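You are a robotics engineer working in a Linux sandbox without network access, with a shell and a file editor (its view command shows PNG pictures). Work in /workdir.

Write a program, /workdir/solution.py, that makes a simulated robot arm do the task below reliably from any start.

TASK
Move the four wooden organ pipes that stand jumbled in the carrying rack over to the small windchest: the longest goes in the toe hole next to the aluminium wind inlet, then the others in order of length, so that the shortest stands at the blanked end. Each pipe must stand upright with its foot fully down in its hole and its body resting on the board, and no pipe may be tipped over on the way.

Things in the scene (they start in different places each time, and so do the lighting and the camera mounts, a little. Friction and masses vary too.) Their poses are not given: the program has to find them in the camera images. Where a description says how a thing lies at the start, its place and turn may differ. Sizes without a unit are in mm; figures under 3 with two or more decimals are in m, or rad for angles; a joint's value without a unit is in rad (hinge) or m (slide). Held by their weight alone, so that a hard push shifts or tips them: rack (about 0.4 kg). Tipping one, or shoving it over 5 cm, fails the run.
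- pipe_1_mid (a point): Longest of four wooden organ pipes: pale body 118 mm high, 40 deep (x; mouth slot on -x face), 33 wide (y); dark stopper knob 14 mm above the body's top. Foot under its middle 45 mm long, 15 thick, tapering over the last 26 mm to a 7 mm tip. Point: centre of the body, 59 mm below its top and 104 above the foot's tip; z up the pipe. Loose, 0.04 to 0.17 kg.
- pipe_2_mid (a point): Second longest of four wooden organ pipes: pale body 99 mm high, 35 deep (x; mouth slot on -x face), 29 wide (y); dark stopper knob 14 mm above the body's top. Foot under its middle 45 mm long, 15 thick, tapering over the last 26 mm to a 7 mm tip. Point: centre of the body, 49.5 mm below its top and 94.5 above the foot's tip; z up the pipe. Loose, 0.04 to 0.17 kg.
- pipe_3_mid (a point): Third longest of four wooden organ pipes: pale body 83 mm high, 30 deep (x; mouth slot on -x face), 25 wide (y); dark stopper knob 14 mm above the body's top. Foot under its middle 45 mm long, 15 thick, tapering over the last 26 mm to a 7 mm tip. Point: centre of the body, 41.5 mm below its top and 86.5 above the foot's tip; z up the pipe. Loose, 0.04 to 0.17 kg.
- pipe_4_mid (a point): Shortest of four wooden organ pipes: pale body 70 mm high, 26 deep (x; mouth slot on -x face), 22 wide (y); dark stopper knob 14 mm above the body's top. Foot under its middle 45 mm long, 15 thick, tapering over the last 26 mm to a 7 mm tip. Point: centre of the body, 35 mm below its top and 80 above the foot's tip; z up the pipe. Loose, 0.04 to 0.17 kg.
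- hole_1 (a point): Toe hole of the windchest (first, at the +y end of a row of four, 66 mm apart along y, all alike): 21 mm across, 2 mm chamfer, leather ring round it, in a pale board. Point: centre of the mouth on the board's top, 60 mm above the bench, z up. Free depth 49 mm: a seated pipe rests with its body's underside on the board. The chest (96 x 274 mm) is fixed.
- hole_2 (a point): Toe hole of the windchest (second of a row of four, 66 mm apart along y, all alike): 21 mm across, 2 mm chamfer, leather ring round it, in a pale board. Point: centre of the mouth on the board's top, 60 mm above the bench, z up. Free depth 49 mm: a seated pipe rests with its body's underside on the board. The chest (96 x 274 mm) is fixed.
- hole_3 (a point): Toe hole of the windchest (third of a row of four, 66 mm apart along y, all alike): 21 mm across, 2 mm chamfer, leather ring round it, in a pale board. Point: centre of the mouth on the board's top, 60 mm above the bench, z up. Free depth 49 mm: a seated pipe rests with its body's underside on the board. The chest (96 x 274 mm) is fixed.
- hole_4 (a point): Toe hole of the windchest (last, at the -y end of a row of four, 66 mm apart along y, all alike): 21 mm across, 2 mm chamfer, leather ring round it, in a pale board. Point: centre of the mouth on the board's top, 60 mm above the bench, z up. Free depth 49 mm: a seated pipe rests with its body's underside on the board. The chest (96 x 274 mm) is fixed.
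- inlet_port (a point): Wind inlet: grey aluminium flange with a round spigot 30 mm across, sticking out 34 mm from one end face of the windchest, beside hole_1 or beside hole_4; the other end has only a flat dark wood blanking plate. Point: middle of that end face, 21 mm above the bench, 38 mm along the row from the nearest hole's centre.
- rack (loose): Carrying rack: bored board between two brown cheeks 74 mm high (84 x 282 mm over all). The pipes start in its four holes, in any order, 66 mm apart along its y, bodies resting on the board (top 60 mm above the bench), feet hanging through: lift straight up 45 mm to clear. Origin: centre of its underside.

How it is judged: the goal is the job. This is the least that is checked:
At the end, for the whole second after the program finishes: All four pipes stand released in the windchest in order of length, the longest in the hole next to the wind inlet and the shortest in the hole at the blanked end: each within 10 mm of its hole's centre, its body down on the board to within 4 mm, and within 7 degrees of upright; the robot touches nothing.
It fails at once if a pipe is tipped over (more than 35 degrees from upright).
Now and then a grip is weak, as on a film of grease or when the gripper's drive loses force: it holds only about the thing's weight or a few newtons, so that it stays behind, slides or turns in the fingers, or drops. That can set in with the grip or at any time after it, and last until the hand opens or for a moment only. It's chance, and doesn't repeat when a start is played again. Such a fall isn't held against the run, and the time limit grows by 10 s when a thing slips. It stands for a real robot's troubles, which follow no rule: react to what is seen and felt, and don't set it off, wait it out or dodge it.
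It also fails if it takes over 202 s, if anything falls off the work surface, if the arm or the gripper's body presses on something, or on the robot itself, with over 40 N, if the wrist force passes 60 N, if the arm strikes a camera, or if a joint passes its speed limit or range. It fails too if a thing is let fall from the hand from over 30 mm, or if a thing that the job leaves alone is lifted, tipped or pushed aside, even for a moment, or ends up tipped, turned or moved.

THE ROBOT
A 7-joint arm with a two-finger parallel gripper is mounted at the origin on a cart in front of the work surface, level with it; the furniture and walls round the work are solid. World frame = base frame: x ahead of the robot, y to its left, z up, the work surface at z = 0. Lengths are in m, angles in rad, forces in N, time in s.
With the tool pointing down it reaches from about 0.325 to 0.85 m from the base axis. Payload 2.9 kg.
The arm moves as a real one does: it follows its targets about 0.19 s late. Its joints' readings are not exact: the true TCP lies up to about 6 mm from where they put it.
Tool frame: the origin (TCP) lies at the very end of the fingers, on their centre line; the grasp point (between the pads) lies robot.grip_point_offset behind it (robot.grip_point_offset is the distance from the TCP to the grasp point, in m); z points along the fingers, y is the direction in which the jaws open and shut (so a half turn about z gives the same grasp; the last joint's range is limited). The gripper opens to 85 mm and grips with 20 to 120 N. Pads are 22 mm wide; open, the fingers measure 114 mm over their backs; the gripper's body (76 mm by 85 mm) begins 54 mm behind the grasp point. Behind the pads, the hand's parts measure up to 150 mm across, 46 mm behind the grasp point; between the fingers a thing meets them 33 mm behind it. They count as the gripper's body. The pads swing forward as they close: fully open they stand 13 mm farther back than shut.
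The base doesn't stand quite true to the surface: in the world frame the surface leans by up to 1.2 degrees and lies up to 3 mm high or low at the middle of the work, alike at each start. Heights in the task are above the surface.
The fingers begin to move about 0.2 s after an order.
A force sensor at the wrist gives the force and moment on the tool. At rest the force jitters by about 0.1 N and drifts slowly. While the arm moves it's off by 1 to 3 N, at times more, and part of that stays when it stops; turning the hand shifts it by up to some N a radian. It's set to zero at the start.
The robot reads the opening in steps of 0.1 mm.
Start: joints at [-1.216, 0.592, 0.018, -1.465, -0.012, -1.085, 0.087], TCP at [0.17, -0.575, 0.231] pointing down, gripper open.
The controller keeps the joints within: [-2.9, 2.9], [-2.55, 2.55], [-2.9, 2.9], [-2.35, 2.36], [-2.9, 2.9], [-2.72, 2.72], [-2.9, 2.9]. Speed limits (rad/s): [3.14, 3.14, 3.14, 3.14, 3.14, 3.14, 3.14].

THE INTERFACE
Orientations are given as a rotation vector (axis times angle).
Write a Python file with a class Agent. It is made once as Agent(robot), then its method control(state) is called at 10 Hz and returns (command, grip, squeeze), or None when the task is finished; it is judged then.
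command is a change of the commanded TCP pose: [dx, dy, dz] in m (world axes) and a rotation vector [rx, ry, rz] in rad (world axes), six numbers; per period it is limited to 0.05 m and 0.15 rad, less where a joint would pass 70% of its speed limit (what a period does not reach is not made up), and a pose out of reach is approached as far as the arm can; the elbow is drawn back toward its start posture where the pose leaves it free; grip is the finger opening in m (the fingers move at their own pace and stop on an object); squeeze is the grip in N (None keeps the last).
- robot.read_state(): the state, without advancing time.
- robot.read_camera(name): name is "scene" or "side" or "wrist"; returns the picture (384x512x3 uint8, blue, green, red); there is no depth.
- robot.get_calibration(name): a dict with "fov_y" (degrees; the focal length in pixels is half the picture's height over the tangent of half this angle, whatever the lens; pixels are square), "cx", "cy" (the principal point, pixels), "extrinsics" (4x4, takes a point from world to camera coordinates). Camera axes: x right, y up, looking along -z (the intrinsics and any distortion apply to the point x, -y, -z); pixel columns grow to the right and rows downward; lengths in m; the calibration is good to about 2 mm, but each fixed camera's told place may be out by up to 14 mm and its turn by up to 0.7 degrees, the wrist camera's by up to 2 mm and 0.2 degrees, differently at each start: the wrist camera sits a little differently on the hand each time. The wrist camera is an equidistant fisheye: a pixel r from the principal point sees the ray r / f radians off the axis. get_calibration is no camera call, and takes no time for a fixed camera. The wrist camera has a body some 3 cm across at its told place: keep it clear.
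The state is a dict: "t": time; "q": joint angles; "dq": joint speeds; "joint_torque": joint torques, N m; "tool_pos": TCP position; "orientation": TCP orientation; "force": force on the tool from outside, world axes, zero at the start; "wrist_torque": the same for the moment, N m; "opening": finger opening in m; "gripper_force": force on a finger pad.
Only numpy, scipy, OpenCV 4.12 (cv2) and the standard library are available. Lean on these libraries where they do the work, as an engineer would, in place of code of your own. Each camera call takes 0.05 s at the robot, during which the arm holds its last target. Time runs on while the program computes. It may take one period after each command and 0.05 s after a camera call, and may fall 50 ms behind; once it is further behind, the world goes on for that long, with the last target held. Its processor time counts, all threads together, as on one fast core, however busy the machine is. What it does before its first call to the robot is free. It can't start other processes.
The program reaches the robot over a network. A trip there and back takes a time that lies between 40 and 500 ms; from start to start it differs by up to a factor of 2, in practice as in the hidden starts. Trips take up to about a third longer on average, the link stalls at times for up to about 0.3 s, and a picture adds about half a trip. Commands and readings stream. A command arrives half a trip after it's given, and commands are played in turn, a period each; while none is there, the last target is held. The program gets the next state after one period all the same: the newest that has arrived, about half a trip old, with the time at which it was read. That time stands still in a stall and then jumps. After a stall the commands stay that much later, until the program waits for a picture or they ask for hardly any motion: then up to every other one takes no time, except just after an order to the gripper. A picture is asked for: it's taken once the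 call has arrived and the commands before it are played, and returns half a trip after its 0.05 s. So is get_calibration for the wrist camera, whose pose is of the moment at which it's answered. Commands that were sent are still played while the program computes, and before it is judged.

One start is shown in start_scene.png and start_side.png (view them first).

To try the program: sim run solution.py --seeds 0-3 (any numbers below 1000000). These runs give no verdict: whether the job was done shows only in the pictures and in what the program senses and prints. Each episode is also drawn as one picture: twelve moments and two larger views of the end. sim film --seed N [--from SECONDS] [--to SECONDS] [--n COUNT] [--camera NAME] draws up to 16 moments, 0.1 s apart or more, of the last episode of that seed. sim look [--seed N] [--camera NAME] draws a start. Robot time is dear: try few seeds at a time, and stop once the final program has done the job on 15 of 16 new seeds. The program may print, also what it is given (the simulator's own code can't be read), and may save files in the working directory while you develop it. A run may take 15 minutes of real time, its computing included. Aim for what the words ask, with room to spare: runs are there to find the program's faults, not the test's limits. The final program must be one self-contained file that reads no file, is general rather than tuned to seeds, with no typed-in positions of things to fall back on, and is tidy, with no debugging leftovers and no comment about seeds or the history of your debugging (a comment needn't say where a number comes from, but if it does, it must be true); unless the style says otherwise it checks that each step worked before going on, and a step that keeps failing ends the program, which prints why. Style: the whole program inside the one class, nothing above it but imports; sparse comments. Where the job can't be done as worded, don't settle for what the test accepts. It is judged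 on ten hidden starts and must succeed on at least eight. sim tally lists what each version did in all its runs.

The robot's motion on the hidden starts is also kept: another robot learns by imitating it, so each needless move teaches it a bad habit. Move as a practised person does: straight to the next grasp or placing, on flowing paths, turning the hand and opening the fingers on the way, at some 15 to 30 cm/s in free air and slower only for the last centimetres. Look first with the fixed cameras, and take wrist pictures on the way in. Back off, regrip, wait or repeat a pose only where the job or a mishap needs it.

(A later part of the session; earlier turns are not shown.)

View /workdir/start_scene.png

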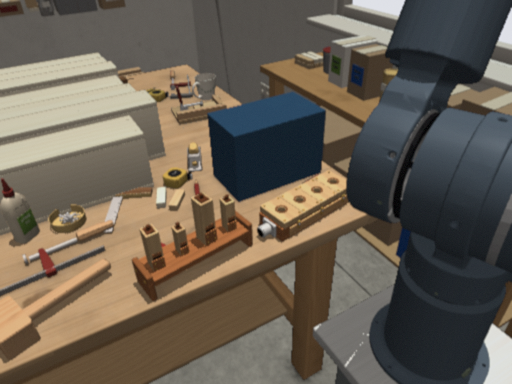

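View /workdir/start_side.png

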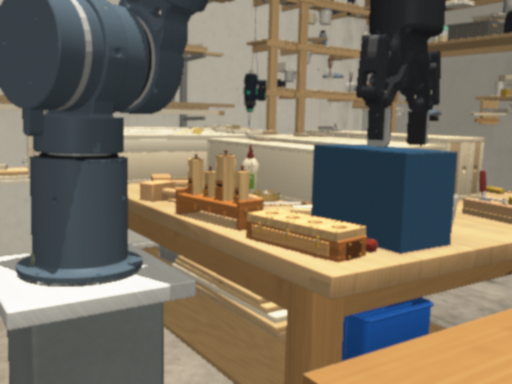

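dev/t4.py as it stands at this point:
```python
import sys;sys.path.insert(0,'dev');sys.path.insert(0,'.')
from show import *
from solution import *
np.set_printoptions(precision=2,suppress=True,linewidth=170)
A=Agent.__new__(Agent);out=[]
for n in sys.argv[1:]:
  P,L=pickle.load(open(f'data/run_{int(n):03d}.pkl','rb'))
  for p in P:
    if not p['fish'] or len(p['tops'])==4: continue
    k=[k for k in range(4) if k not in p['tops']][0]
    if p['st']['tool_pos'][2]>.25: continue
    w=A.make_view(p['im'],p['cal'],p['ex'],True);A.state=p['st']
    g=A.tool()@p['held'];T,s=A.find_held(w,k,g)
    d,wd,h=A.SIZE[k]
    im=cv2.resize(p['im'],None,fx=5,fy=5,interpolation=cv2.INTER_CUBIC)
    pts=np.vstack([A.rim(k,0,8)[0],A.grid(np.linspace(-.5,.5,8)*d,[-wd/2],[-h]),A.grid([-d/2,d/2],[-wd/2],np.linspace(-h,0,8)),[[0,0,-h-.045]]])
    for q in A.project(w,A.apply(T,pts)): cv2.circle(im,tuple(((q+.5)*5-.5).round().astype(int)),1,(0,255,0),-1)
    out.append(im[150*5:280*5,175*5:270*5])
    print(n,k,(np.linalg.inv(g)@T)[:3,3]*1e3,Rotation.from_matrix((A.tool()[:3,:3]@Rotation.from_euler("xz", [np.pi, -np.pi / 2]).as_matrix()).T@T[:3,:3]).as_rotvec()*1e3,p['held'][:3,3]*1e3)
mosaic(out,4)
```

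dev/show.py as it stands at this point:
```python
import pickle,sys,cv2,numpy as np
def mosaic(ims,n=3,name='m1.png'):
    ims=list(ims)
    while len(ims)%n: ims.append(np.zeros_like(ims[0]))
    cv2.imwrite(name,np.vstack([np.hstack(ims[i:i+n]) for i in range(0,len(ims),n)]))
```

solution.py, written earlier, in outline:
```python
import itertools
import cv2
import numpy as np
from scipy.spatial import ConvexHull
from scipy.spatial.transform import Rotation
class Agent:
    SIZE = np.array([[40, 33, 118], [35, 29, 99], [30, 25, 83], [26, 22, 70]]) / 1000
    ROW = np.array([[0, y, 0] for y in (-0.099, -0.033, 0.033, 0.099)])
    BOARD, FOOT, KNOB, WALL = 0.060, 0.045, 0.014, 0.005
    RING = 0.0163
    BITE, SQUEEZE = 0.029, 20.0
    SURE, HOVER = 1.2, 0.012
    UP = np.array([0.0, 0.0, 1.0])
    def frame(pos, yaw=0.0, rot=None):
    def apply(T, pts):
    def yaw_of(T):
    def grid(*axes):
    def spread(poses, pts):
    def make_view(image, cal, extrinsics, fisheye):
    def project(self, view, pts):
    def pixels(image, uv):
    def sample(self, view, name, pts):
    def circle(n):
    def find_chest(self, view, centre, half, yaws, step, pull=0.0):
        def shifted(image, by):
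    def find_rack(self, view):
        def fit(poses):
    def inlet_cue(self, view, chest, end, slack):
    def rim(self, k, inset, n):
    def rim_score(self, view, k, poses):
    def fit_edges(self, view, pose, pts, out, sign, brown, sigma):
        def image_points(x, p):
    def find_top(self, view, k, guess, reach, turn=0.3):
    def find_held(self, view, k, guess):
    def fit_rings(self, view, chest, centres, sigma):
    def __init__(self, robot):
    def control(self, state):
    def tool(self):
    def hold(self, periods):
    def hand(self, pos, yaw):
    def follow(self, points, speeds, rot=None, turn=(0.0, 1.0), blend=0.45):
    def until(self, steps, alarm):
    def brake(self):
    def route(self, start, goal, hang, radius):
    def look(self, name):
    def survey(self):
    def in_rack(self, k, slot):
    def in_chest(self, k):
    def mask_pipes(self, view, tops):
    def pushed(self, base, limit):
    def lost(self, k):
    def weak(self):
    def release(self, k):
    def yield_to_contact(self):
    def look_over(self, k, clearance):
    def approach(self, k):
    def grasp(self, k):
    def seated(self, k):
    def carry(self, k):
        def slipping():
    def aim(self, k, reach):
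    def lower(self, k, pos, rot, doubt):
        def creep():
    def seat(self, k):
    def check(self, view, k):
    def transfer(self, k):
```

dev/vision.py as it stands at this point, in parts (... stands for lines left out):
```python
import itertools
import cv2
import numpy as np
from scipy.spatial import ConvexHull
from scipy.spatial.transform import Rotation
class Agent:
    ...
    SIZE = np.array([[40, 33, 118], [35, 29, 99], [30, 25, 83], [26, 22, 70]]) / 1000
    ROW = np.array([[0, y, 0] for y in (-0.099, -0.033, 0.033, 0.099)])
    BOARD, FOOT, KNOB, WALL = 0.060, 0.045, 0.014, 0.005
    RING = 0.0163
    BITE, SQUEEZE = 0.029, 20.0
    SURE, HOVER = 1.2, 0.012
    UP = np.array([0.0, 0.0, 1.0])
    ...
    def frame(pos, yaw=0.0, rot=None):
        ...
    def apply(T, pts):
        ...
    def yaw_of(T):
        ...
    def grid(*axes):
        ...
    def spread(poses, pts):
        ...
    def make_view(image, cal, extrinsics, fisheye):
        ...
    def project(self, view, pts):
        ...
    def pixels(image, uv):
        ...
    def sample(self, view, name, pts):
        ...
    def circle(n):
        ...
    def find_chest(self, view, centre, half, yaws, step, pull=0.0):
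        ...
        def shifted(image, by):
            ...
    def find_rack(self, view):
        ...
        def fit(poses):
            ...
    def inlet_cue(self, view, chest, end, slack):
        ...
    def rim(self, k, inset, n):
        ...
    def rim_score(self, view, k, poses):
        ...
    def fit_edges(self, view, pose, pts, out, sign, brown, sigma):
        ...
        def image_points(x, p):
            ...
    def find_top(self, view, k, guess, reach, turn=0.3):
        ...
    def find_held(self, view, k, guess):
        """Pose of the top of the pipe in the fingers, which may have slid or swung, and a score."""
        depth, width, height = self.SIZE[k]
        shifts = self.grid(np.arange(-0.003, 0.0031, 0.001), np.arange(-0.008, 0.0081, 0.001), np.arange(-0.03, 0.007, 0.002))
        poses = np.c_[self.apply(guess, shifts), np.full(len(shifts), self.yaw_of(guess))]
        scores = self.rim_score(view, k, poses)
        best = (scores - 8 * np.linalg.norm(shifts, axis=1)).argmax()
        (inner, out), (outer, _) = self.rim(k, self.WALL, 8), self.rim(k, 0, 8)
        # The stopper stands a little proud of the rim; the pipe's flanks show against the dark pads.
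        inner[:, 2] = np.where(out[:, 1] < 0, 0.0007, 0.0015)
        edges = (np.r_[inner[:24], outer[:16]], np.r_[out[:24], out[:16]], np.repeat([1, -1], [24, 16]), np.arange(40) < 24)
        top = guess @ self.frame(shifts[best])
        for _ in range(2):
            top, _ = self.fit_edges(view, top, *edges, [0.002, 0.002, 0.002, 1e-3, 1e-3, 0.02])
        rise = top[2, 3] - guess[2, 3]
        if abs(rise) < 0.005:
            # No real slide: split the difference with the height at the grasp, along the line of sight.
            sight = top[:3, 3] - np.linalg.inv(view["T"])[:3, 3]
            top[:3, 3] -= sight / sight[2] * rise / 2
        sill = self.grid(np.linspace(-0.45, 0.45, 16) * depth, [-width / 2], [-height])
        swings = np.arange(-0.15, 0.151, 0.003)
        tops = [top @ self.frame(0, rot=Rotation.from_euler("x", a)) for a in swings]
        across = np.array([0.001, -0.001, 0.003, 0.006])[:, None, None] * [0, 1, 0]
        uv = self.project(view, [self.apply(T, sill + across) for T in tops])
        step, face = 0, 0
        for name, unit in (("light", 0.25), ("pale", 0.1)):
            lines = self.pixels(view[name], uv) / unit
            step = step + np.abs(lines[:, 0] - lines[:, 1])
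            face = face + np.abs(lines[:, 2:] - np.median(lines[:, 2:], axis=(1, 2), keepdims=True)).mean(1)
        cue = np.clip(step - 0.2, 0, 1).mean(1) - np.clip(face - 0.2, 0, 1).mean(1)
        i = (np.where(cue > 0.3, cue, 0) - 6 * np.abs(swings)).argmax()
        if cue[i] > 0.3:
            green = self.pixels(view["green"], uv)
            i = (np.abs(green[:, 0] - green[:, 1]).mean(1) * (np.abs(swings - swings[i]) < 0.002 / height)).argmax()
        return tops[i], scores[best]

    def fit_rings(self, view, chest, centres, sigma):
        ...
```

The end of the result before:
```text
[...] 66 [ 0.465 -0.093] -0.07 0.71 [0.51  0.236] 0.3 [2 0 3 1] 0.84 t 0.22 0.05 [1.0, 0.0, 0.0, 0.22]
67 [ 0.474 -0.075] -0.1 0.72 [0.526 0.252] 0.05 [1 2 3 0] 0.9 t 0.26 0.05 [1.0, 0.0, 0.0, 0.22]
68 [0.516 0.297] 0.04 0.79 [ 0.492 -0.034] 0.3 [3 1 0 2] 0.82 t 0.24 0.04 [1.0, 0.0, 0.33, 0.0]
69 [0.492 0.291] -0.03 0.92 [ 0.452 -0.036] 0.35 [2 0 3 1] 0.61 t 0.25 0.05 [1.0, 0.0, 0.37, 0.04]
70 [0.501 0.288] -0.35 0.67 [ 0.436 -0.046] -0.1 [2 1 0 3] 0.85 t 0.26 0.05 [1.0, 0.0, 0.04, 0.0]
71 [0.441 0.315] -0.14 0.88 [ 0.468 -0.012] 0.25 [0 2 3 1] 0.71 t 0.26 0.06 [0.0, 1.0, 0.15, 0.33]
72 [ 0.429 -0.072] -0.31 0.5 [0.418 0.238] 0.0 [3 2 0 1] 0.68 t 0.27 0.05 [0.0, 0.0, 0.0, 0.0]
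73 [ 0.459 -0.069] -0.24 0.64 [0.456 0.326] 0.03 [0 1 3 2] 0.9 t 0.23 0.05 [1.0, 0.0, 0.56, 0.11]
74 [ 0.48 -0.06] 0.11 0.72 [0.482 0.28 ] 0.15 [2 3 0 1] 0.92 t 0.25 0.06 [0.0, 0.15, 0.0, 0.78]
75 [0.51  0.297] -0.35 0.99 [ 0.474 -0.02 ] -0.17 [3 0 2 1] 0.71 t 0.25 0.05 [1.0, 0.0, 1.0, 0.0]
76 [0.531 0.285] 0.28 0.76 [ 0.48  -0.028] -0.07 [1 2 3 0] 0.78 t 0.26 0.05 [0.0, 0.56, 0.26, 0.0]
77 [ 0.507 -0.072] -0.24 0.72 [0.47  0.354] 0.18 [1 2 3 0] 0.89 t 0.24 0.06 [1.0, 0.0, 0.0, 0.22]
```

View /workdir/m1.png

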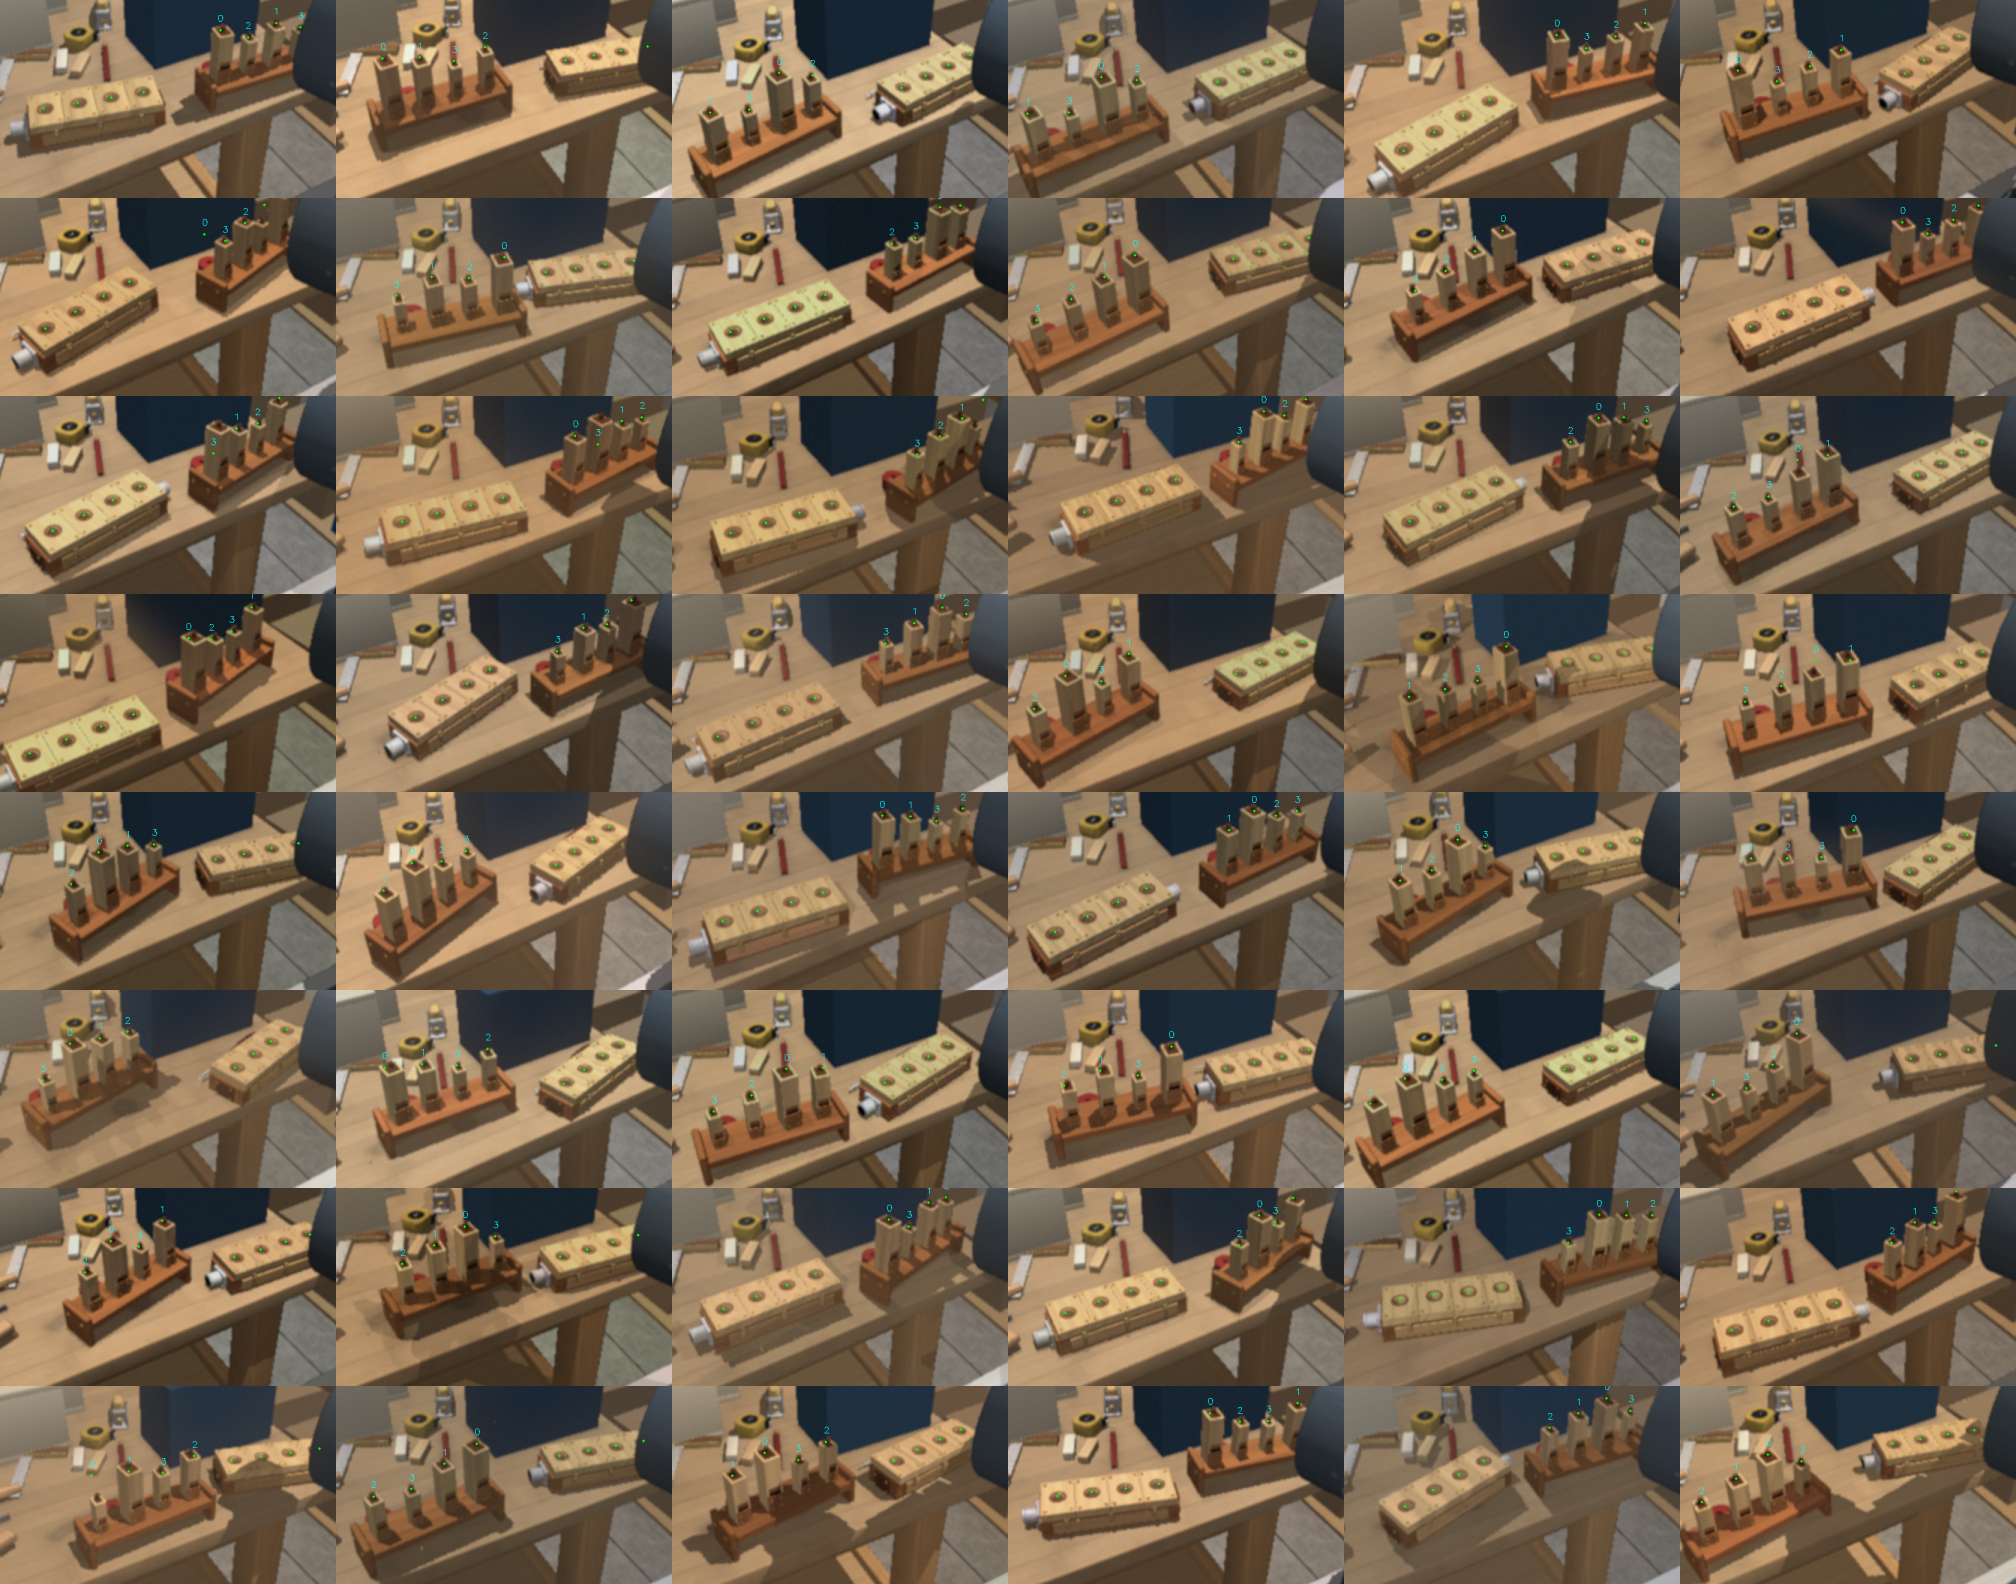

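```bash
cd /workdir; python3 - <<'E'
s=open('dev/vision.py').read()
s=s.replace('''        inner[:, 2] = np.where(out[:, 1] < 0, 0.0007, 0.0015)
        edges = (np.r_[inner[:24], outer[:16]], np.r_[out[:24], out[:16]], np.repeat([1, -1], [24, 16]), np.arange(40) < 24)
''','''        inner[:, 2] = np.where(out[:, 1] < 0, 0.0007, 0.0015)
        open_to_view, flank = out[:, 1] <= 0, out[:, 1] == 0
        sign = np.repeat([1, -1], [open_to_view.sum(), flank.sum()])
        edges = np.r_[inner[open_to_view], outer[flank]], np.r_[out[open_to_view], out[flank]], sign, sign > 0
''')
open('dev/vision.py','w').write(s)
E
sh dev/build.sh; python3 dev/t4.py 5 6 7 8 9 10; cat > dev/t6.py <<'E'
import sys;sys.path.insert(0,'dev');sys.path.insert(0,'.')
from show import *
from solution import *
import glob
A=Agent.__new__(Agent)
for f in sorted(glob.glob('data/run_*'))[1:]:
  P,L=pickle.load(open(f,'rb'))
  v=[A.make_view(p['im'],p['cal'],p['ex'],False) for p in P[:2]];C=P[2]['chest']
  p=P[3];w=A.make_view(p['im'],p['cal'],p['ex'],True);C2=P[4]['chest']
  print(f,C[:2,3].round(2),[round(float(A.inlet_cue(x,C,e,sl)),2) for x,sl in((v[0],.006),(v[1],.025)) for e in(1,-1)],'wrist',round(float(A.inlet_cue(w,C2,-1,.003)),2),A.project(w,A.apply(C2,[0,-.155,-.039])).round())
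mosaic([cv2.resize(cv2.imread(f'looks/{c}_{s}.png')[140:290,180:400],None,fx=3,fy=3,interpolation=cv2.INTER_CUBIC) for c in('scene','side') for s in (72,61,64)],3)
E
python3 dev/t6.py
```

View /workdir/m1.png

```text
5 0 [ 0.06  0.1  -0.14] [18.03 -0.09  4.83] [  0.1    0.59 -29.75]
5 1 [-0.71 -1.46 -0.01] [18.    0.04  4.64] [  1.51   0.   -31.3 ]
5 2 [-0.24 -2.36 -0.07] [15.   -0.01  1.81] [  2.22   0.   -29.82]
5 3 [-0.87 -2.92  0.44] [33.   -0.07 -4.99] [  2.39   0.   -29.88]
6 0 [ 0.05 -0.15 -0.19] [15.02 -0.03  2.51] [  0.62   1.85 -27.98]
6 1 [-2.03  0.67 -1.25] [27.01 -0.06 -4.79] [ -1.85   0.   -29.85]
6 2 [-1.79  0.61 -0.7 ] [27.   -0.03 -2.53] [ -2.38   0.   -31.09]
6 3 [-2.32 -0.52  0.12] [12.   -0.01 -3.47] [ -1.6    0.   -30.08]
7 0 [-0.12 -0.84  0.29] [12.01 -0.07 -2.75] [  0.3    1.58 -30.37]
7 1 [-1.65 -1.28  0.33] [ 9.   -0.02  0.92] [  1.64   0.   -30.08]
7 2 [-1.44 -1.63  0.02] [ 9.   -0.03 -4.54] [  1.6    0.   -29.96]
7 3 [-1.61 -2.56  0.78] [15.   -0.01 -2.74] [  2.34   0.   -30.17]
8 0 [ 0.16  0.19 -0.45] [18.02 -0.18 12.29] [ -0.04   2.62 -32.52]
8 1 [-2.32 -2.1  -0.45] [15.   -0.04 -5.07] [  2.33   0.   -29.84]
8 2 [-2.26 -2.22 -0.18] [18.    0.   -0.16] [  1.63   0.   -29.74]
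8 3 [-1.85 -3.87 -0.39] [12.   -0.04 -5.08] [  1.2   0.  -30.5]
9 0 [ 0.08  0.19 -0.27] [12.02 -0.1   4.96] [  1.91   2.54 -32.65]
9 1 [-2.2  -1.67  0.67] [12.01 -0.02  1.27] [  2.48   0.   -29.93]
9 2 [-2.26 -3.02 -0.82] [18.    0.01  1.89] [  3.31   0.   -30.2 ]
9 3 [-2.29 -1.73  0.96] [27.    0.01 -0.59] [  3.56   0.   -30.61]
9 3 [-1.94  0.02  0.14] [15.    0.01  2.68] [  0.62   0.   -27.89]
10 0 [-0.04 -0.64  0.07] [15.03 -0.04  0.71] [  1.96   1.05 -29.76]
10 1 [-1.14  0.19 -0.32] [12.   -0.02 -0.85] [ -1.33   0.   -31.57]
10 2 [-0.87  3.12  1.23] [12.    0.02  2.89] [  0.14   0.   -31.17]
10 3 [-0.6   1.73  0.93] [12.   -0.    0.98] [ -1.07   0.   -30.58]
data/run_001.pkl [0.48 0.3 ] [1.0, 0.0, 0.0, 0.0] wrist 0.0 [233. -18.]
data/run_002.pkl [ 0.48 -0.04] [0.0, 0.26, 0.0, 1.0] wrist 1.0 [234. 107.]
data/run_003.pkl [ 0.48 -0.07] [1.0, 0.07, 0.0, 0.04] wrist 0.0 [242. -26.]
data/run_004.pkl [0.53 0.28] [0.0, 1.0, 0.3, 0.0] wrist 1.0 [226. 111.]
data/run_005.pkl [ 0.48 -0.04] [0.0, 0.22, 0.0, 1.0] wrist 1.0 [234. 109.]
data/run_006.pkl [0.48 0.31] [0.0, 1.0, 0.0, 0.56] wrist 1.0 [238. 116.]
data/run_007.pkl [ 0.47 -0.09] [1.0, 0.11, 0.3, 0.0] wrist 0.0 [240. -22.]
data/run_008.pkl [ 0.46 -0.07] [1.0, 0.11, 0.0, 0.15] wrist 0.0 [236. -31.]
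data/run_009.pkl [ 0.48 -0.09] [1.0, 0.04, 0.0, 0.0] wrist 0.0 [251. -25.]
data/run_010.pkl [0.5  0.25] [1.0, 0.0, 0.0, 0.0] wrist 0.0 [258. -17.]
```

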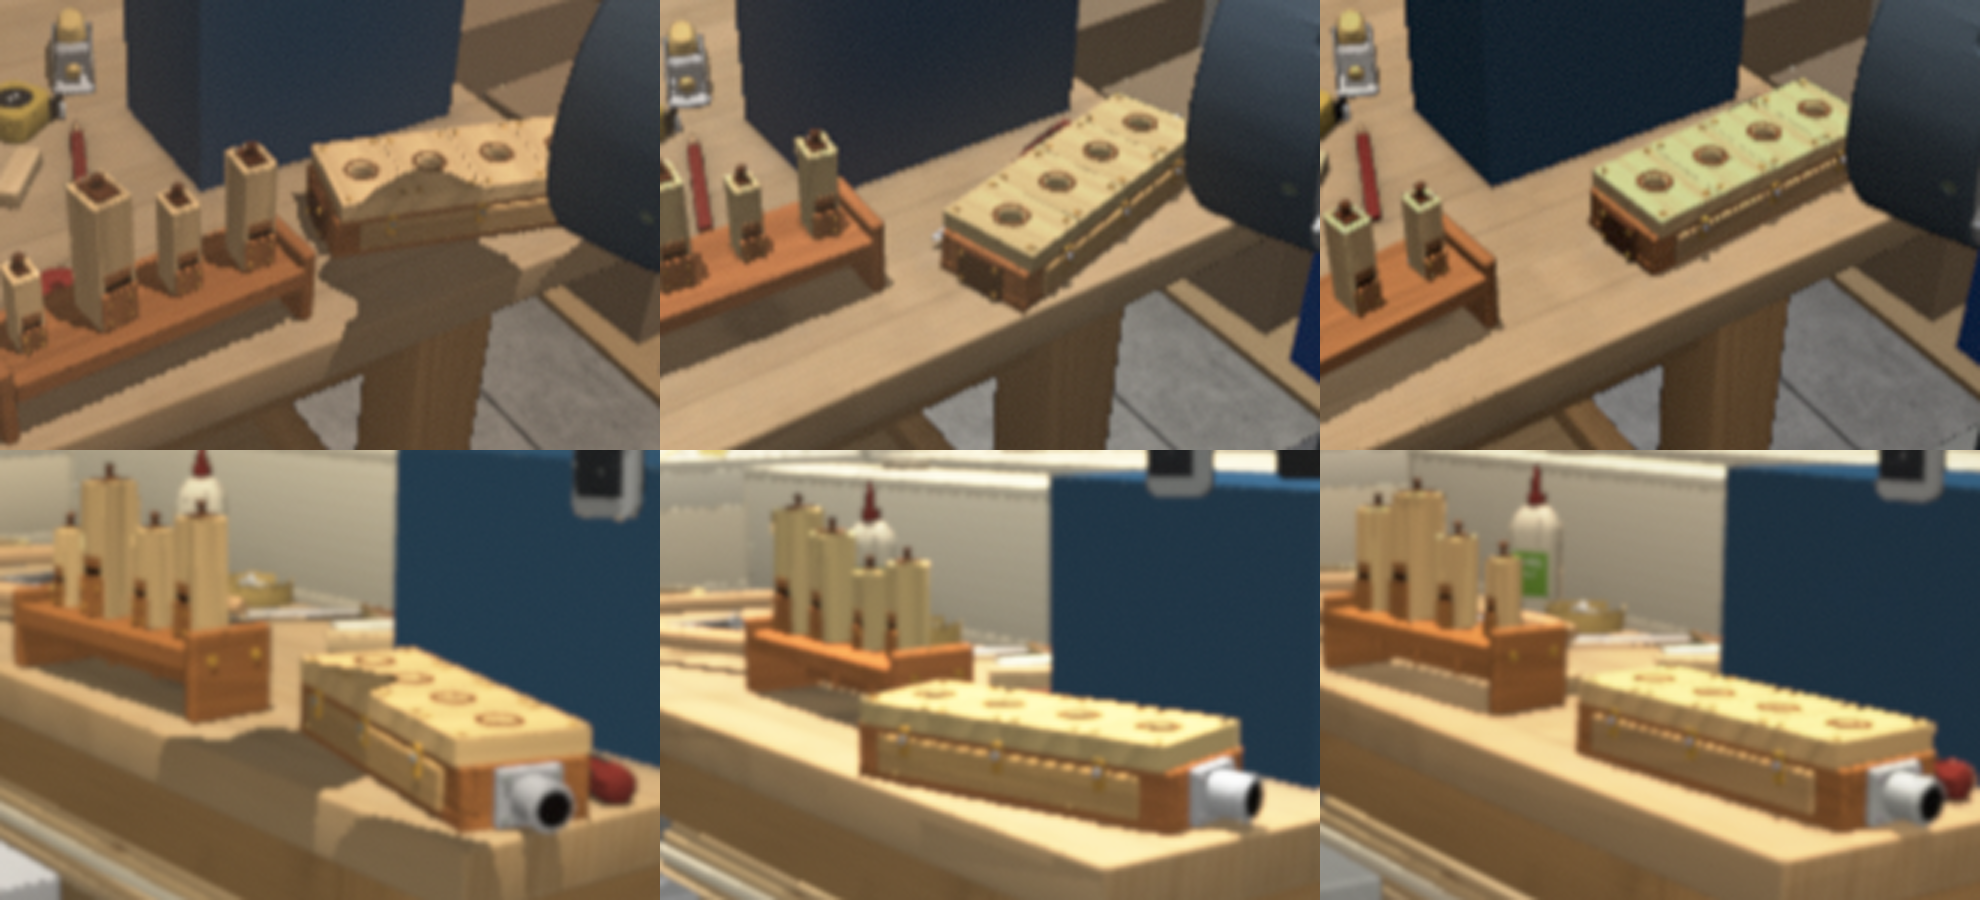

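```bash
cd /workdir; cat > dev/build.sh <<'E'
cat dev/vision.py dev/motion.py | grep -v '#D$' > solution.py; cat dev/vision.py dev/motion.py dev/wrap.py > dev/logged.py
cat dev/logged.py > dev/scrambled.py; cat >> dev/scrambled.py <<'F'
    def find_rack(s, view):
        T, o, sc = super().find_rack(view)
        return T, [o[3], o[2], o[0], o[1]], sc
F
E
sh dev/build.sh; sim run dev/scrambled.py --seeds 36; sim run dev/logged.py --seeds 100-103
```

```text
seed 36: ran (55.9 s, 0.41 s of it while the program computed)
  peaks (forces smoothed over 0.04 s; joint_speed as a share of its limit): {'wrist_N': 21.32, 'joint_speed': 0.21}
  printed:
    survey 0.94 0.46 1.00 [0 1 2 3] [0.489 0.282 0.06 ] [ 0.44  -0.068  0.06 ]
    data/run_011.pkl
    top 0 0 [ 0.0236 -0.0256 -0.0046] z 0.0554 yaw 0.07 score 1.86
    grip 0.0398 23.4 [-0.2498 -0.1794  0.9456] [0.0008 0.0011 0.0283]
    held [-0.0026 -0.0009 -0.0004] 0.018 1.0 chest [0.0012 0.0005 0.0019] dyaw 0.018 [29 32 32 23]
       hole [0.4679 0.3789 0.0574] [29] move [ 0.0044 -0.0016 -0.1437]
    held [-0.      0.0003 -0.0002] -0.015 1.0 chest [-0.     -0.003   0.0003] dyaw -0.001 [10 31 31  0]
       hole [0.4679 0.3754 0.0577] [12] move [-0.0011 -0.0012 -0.0566]
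       lower True short -0.0001 [-0.7 -0.9  4.1] [-0.26  0.33  0.  ] gf 23 t 14.7
    top 1 1 [ 0.0307  0.0159 -0.0002] z 0.0553 yaw 0.04 score 0.74
    top 1 2 [ 0.0021  0.0006 -0.0005] z 0.0550 yaw -0.03 score 1.76
    top 1 1 [-0.0005 -0.0001  0.0027] z 0.0577 yaw -0.03 score 1.64
    grip 0.0347 24.7 [-0.0775  0.0234  1.2419] [-0.0002 -0.0003  0.0278]
    held [-0.0026 -0.0012 -0.0008] 0.012 0.98 chest [ 0.0002  0.0009 -0.0006] dyaw -0.001 [ 0 16 32 30]
       hole [0.4829 0.3115 0.0576] [16] move [ 0.0029 -0.001  -0.0564]
       lower True short 0.0006 [-0.5 -1.   8. ] [-0.25  0.3  -0.  ] gf 25 t 27.9
    top 2 2 [0.0294 0.0167 0.0003] z 0.0580 yaw -0.12 score 0.81
    top 2 3 [ 0.022  -0.0273 -0.    ] z 0.0576 yaw -0.07 score 0.61
    top 2 2 [-0.0036  0.0009 -0.001 ] z 0.0567 yaw -0.14 score 1.62
    grip 0.0296 24.9 [-0.3966 -0.1086  2.0188] [-0.0001 -0.0003  0.0279]
    held [-0.0023 -0.0008 -0.0008] 0.018 0.91 chest [0.0006 0.0001 0.0002] dyaw -0.001 [ 0  0 19 31]
       hole [0.4982 0.247  0.0579] [19] move [ 0.0032 -0.     -0.0563]
       lower True short -0.0015 [-1.5  0.1  7.4] [-0.03  0.46  0.  ] gf 25 t 40.6
    top 3 3 [-0.0085 -0.0007 -0.0033] z 0.0535 yaw -0.09 score 1.55
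    grip 0.0257 23.6 [-0.3436 -0.1064  1.7898] [-0.0009  0.0013  0.0284]
    held [-0.0024  0.0005  0.0001] 0.021 0.86 chest [0.0005 0.     0.0007] dyaw -0.000 [ 0  0  0 23]
       hole [0.5134 0.1828 0.0571] [23] move [ 0.0032 -0.0018 -0.0571]
       lower True short -0.0024 [-0.7 -0.2  3.9] [ 0.05  0.2  -0.  ] gf 24 t 51.8
    check 0 [ 0.0034 -0.001   0.0025] 1.69
    check 1 [0.0028 0.0002 0.0015] 1.78
    check 2 [ 0.0011 -0.0001 -0.0014] 1.75
    check 3 [ 0.0005 -0.0014  0.0009] 1.77
    All four pipes stand in the windchest.
seed 36 drawn, picture: /workdir/pics/film_16_36.png
1 run
seed 100: ran (53.75 s, 0.62 s of it while the program computed)
  peaks (forces smoothed over 0.04 s; joint_speed as a share of its limit): {'wrist_N': 28.87, 'joint_speed': 0.34}
  printed:
    survey 0.90 0.96 -0.50 [0 2 3 1] [ 0.471 -0.114  0.06 ] [0.478 0.218 0.06 ]
    data/run_012.pkl
    top 0 0 [-0.0165  0.0121 -0.0029] z 0.0571 yaw -0.02 score 2.00
    grip 0.0397 24.0 [-1.5191  0.8294  1.0342] [0.0012 0.0004 0.029 ]
    held [-0.0013  0.0008  0.0005] 0.015 0.99 chest [-0.0095  0.0191 -0.0006] dyaw -0.003 [23  4  0  0]
       hole [ 0.4371 -0.1909  0.0571] [23] move [-0.0082  0.0147 -0.146 ]
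    held [-0.0001 -0.0001  0.0004] -0.0 0.91 chest [-0.0015  0.0005  0.0011] dyaw 0.009 [13  0  0  9]
       hole [ 0.4366 -0.1905  0.0571] [13] move [-0.0001  0.003  -0.0575]
       lower True short -0.0010 [-0.3  1.5  5.8] [ 0.55  0.15 -0.01] gf 25 t 15.4
    top 1 1 [ 0.0007  0.0027 -0.0008] z 0.0562 yaw 0.02 score 1.97
    grip 0.0347 25.8 [-1.3904 -0.5057  0.9967] [ 0.0001 -0.0017  0.0287]
    held [-0.0017 -0.0017  0.0005] 0.009 0.93 chest [-0.0015 -0.0002  0.0013] dyaw 0.004 [ 0 15  0  6]
       hole [ 0.4513 -0.1265  0.0561] [16] move [ 0.      0.0001 -0.0577]
       lower True short -0.0010 [-0.2  0.1  3.5] [ 0.02  0.06 -0.  ] gf 26 t 27.6
    top 2 2 [-0.0037 -0.0039 -0.0004] z 0.0559 yaw 0.04 score 1.70
    grip 0.0296 24.5 [-1.8223  0.2179  0.4485] [-0.0002 -0.0012  0.0288]
    held [-0.0015 -0.0013  0.0004] 0.012 0.86 chest [ 0.0003 -0.0001  0.0003] dyaw 0.000 [ 0  0 17  0]
       hole [ 0.4665 -0.0623  0.0556] [17] move [ 0.0015  0.0005 -0.0577]
       lower True short -0.0009 [-1.3  1.   8.9] [ 0.27  0.39 -0.01] gf 25 t 39.5
    top 3 3 [-0.0049 -0.0019 -0.0011] z 0.0548 yaw 0.07 score 1.71
    grip 0.0257 22.3 [-1.398   0.0235  0.5253] [-0.0009 -0.0022  0.0286]
    held [-0.0013 -0.0014  0.0005] 0.012 0.81 chest [-0.0021  0.      0.0013] dyaw -0.016 [ 0  0  3 19]
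       hole [0.4812 0.0019 0.0552] [19] move [ 0.0006  0.0002 -0.0573]
       lower True short -0.0011 [-0.6  0.4  5.1] [ 0.1   0.22 -0.03] gf 23 t 49.9
    check 0 [ 0.0014 -0.0006  0.0006] 1.86
    check 1 [ 0.0011 -0.0041 -0.0008] 1.67
    check 2 [ 0.002  -0.0027 -0.0024] 1.77
    check 3 [ 0.0008 -0.0029  0.0001] 1.59
    All four pipes stand in the windchest.
seed 101: ran (52.03 s, 0.37 s of it while the program computed)
  peaks (forces smoothed over 0.04 s; joint_speed as a share of its limit): {'wrist_N': 23.05, 'joint_speed': 0.26}
  printed:
    survey 0.84 0.92 -0.50 [2 1 0 3] [ 0.48 -0.09  0.06] [0.458 0.266 0.06 ]
    data/run_014.pkl
    top 0 0 [-0.0076 -0.0124 -0.0027] z 0.0573 yaw -0.03 score 1.98
    grip 0.0398 23.4 [0.2227 0.5982 1.6036] [0.0022 0.0002 0.0299]
    held [-0.0018  0.0013  0.0009] 0.021 1.0 chest [-0.0065 -0.0092 -0.0006] dyaw -0.000 [32  0  0  0]
       hole [ 0.4665 -0.1981  0.0573] [32] move [-0.0031 -0.0152 -0.1466]
    held [-0.      0.0003  0.0004] -0.006 1.0 chest [-0.001  -0.0013  0.0008] dyaw -0.009 [15  0  0 11]
       hole [ 0.4646 -0.1992  0.0573] [15] move [-0.0027  0.0013 -0.0569]
       lower True short -0.0013 [-1.1  1.4  7.4] [ 0.36  0.37 -0.02] gf 23 t 15.9
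    top 1 1 [-0.0021  0.0046  0.0011] z 0.0584 yaw 0.05 score 1.89
    grip 0.0347 24.8 [-0.6626  0.1839  1.8958] [0.0006 0.0013 0.0287]
    held [-0.0021 -0.0017  0.    ] 0.018 1.0 chest [ 0.0003 -0.0003  0.0021] dyaw -0.012 [ 0 17  0  7]
       hole [ 0.4693 -0.1333  0.0561] [17] move [ 0.0021 -0.0009 -0.0572]
       lower True short 0.0005 [-0.6  0.7  7.3] [0.12 0.3  0.01] gf 25 t 27.1
    top 2 2 [-0.0015 -0.0004 -0.0019] z 0.0565 yaw 0.08 score 1.88
    grip 0.0296 22.8 [ 0.4626  0.0047 -0.2463] [-0.0001 -0.0003  0.029 ]
    held [-0.0018 -0.0025  0.0003] 0.012 0.93 chest [-0.     -0.0002  0.0001] dyaw 0.000 [ 0  0 17  0]
       hole [ 0.474  -0.0677  0.0563] [17] move [ 0.0018  0.0016 -0.0574]
       lower True short -0.0008 [-0.4  0.6  6.1] [ 0.11  0.23 -0.01] gf 24 t 37.3
    top 3 3 [ 0.0029 -0.0001  0.0013] z 0.0578 yaw 0.08 score 1.84
    grip 0.0257 23.3 [-0.0904  0.3362 -0.3823] [-0.0013  0.0013  0.0288]
    held [-0.0017 -0.0017 -0.0005] 0.021 0.88 chest [-0.0002 -0.0003  0.0011] dyaw -0.005 [ 0  0  5 21]
       hole [ 0.4792 -0.0019  0.0559] [21] move [ 0.0022 -0.0002 -0.0565]
       lower True short -0.0003 [-0.9  0.7  3.9] [ 0.06  0.26 -0.02] gf 24 t 48.3
    check 0 [ 0.0026 -0.0004 -0.0015] 1.73
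    check 1 [ 0.0027 -0.0026 -0.002 ] 1.83
    check 2 [ 0.0011 -0.0014 -0.0017] 1.88
    check 3 [ 0.0015 -0.0022  0.0012] 1.52
    All four pipes stand in the windchest.
seed 102: ran (54.23 s, 0.57 s of it while the program computed)
  peaks (forces smoothed over 0.04 s; joint_speed as a share of its limit): {'wrist_N': 34.09, 'joint_speed': 0.29}
  printed:
    survey 0.83 0.79 -0.50 [1 0 2 3] [0.459 0.294 0.06 ] [ 0.452 -0.094  0.06 ]
    data/run_013.pkl
    top 0 0 [ 0.0126 -0.0065 -0.0055] z 0.0545 yaw 0.07 score 1.86
    grip 0.0397 22.1 [ 1.3706  0.0113 -0.4025] [-0.0003  0.0001  0.0287]
    held [-0.0015 -0.0019 -0.0001] 0.018 1.0 chest [ 0.0098  0.0018 -0.0004] dyaw 0.001 [32  0  0  0]
       hole [0.4689 0.1968 0.0545] [32] move [ 0.0135 -0.     -0.1456]
    held [-0.      0.0001  0.    ] -0.006 1.0 chest [-0.001  -0.0038 -0.0004] dyaw 0.004 [15  0  0  4]
       hole [0.4682 0.1929 0.0545] [16] move [-0.0016 -0.0014 -0.0573]
       lower True short 0.0015 [-0.9  2.7  9.1] [ 0.77  0.43 -0.02] gf 23 t 14.4
    top 1 1 [-0.0036  0.0015 -0.0034] z 0.0511 yaw 0.02 score 1.95
    grip 0.0347 23.3 [-0.4517  0.4083  0.0865] [0.0001 0.0014 0.0287]
    held [-0.0012 -0.001   0.0012] 0.012 0.91 chest [-0.0041 -0.0008  0.0003] dyaw 0.020 [ 0 17  3  1]
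       hole [0.4649 0.2582 0.0559] [17] move [-0.0022 -0.0012 -0.0583]
       lower True short -0.0015 [-0.6  0.5  3.9] [0.07 0.26 0.01] gf 24 t 27.1
    top 2 2 [-0.0013  0.0022  0.0014] z 0.0524 yaw -0.03 score 1.95
    grip 0.0297 22.8 [ 0.4002  0.2505 -0.3555] [-0.0008 -0.0006  0.0292]
    held [-0.0011 -0.001   0.0007] 0.015 0.91 chest [0.0006 0.0001 0.0003] dyaw -0.000 [ 0  0 17  0]
       hole [0.4621 0.3243 0.0552] [16] move [ 0.0014 -0.0004 -0.0579]
       lower True short -0.0005 [-0.4  0.1  5.2] [-0.    0.26 -0.  ] gf 23 t 38.9
    top 3 3 [-0.0049 -0.0023  0.002 ] z 0.0545 yaw 0.10 score 1.87
    grip 0.0257 23.8 [ 0.1113 -0.242   0.4892] [-0.0004 -0.0011  0.03  ]
    held [-0.0012  0.0018 -0.0007] 0.024 0.86 chest [ 0.0004 -0.0005  0.0014] dyaw 0.000 [ 0  0  0 22]
       hole [0.4596 0.3902 0.0549] [23] move [ 0.0017 -0.0039 -0.0564]
       lower True short 0.0002 [-0.4  0.2  3.8] [0.03 0.14 0.  ] gf 24 t 50.4
    check 0 [ 0.0001  0.0012 -0.0001] 1.84
    check 1 [-0.0009 -0.0035 -0.0008] 1.7
    check 2 [ 0.     -0.0019 -0.0015] 1.73
    check 3 [ 0.0022 -0.0024 -0.001 ] 1.64
    All four pipes stand in the windchest.
seed 103: ran (53.61 s, 0.55 s of it while the program computed)
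  peaks (forces smoothed over 0.04 s; joint_speed as a share of its limit): {'wrist_N': 31.65, 'joint_speed': 0.31}
  printed:
    survey 0.80 0.88 0.96 [2 0 1 3] [ 0.447 -0.117  0.06 ] [0.516 0.248 0.06 ]
    data/run_015.pkl
    top 0 0 [-0.0008  0.017  -0.0029] z 0.0571 yaw -0.09 score 1.75
    grip 0.0397 24.6 [ 0.4833 -1.1235  1.2686] [-0.0005  0.0024  0.029 ]
    held [-0.0024 -0.0026  0.0001] 0.015 0.99 chest [ 0.0018  0.0103 -0.0013] dyaw -0.010 [22 32 32 32]
       hole [ 0.4396 -0.0083  0.0557] [23] move [ 0.0061  0.0099 -0.1488]
    held [-0.      0.     -0.0002] -0.003 1.0 chest [0.0006 0.0031 0.0001] dyaw 0.004 [ 8 32 29  7]
       hole [ 0.4395 -0.0056  0.0559] [8] move [ 0.0002  0.0049 -0.0555]
       lower True short 0.0028 [-0.8 -4.3  8.8] [-1.2   0.28 -0.01] gf 27 t 14.8
    top 1 1 [-0.0043 -0.0019  0.0008] z 0.0578 yaw -0.09 score 1.64
    grip 0.0348 24.1 [-0.8417 -1.3156  2.4359] [ 0.0001 -0.0008  0.03  ]
    held [-0.0026 -0.002  -0.    ] 0.018 0.95 chest [-0.0001 -0.0013 -0.0034] dyaw -0.002 [ 0 17 32 32]
       hole [ 0.4458 -0.0736  0.0587] [17] move [ 0.0027 -0.0027 -0.0576]
       lower True short -0.0020 [-0.4  0.   3.7] [ 0.01  0.17 -0.  ] gf 20 t 25.4
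    top 2 2 [-0.0048 -0.0029  0.0011] z 0.0589 yaw -0.15 score 1.55
    grip 0.0301 24.8 [-0.4714 -1.2449  1.4978] [ 0.0007 -0.0018  0.0297]
    held [-0.0026 -0.0016 -0.0009] 0.021 0.9 chest [ 0.0005  0.0007 -0.0009] dyaw -0.000 [ 0  0 17 32]
       hole [ 0.4526 -0.139   0.0577] [17] move [ 0.0032 -0.0003 -0.0559]
       lower True short -0.0016 [-0.7 -0.1  3.7] [ 0.03  0.17 -0.  ] gf 19 t 36.7
    top 3 3 [-0.0019 -0.0018 -0.001 ] z 0.0580 yaw -0.10 score 1.46
    grip 0.0266 21.6 [-0.2072 -0.4585 -0.2882] [ 0.0015 -0.0026  0.0296]
    held [-0.0025 -0.0016 -0.0002] 0.021 0.88 chest [ 0.0005 -0.0002 -0.0006] dyaw -0.000 [ 0  0  0 21]
       hole [ 0.4593 -0.205   0.0569] [21] move [ 0.003  -0.0004 -0.0573]
       lower True short -0.0023 [-0.8  0.8  6.9] [ 0.18  0.23 -0.01] gf 19 t 49.4
    check 0 [ 0.0026 -0.0016  0.0036] 1.37
    check 1 [0.0026 0.0007 0.0022] 1.36
    check 2 [0.0027 0.0004 0.0001] 1.35
    check 3 [ 0.002  -0.0015 -0.0018] 1.83
    All four pipes stand in the windchest.
seed 100 drawn, picture: /workdir/pics/film_20_100.png
seed 101 drawn, picture: /workdir/pics/film_20_101.png
seed 102 drawn, picture: /workdir/pics/film_20_102.png
seed 103 drawn, picture: /workdir/pics/film_20_103.png
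4 run
```

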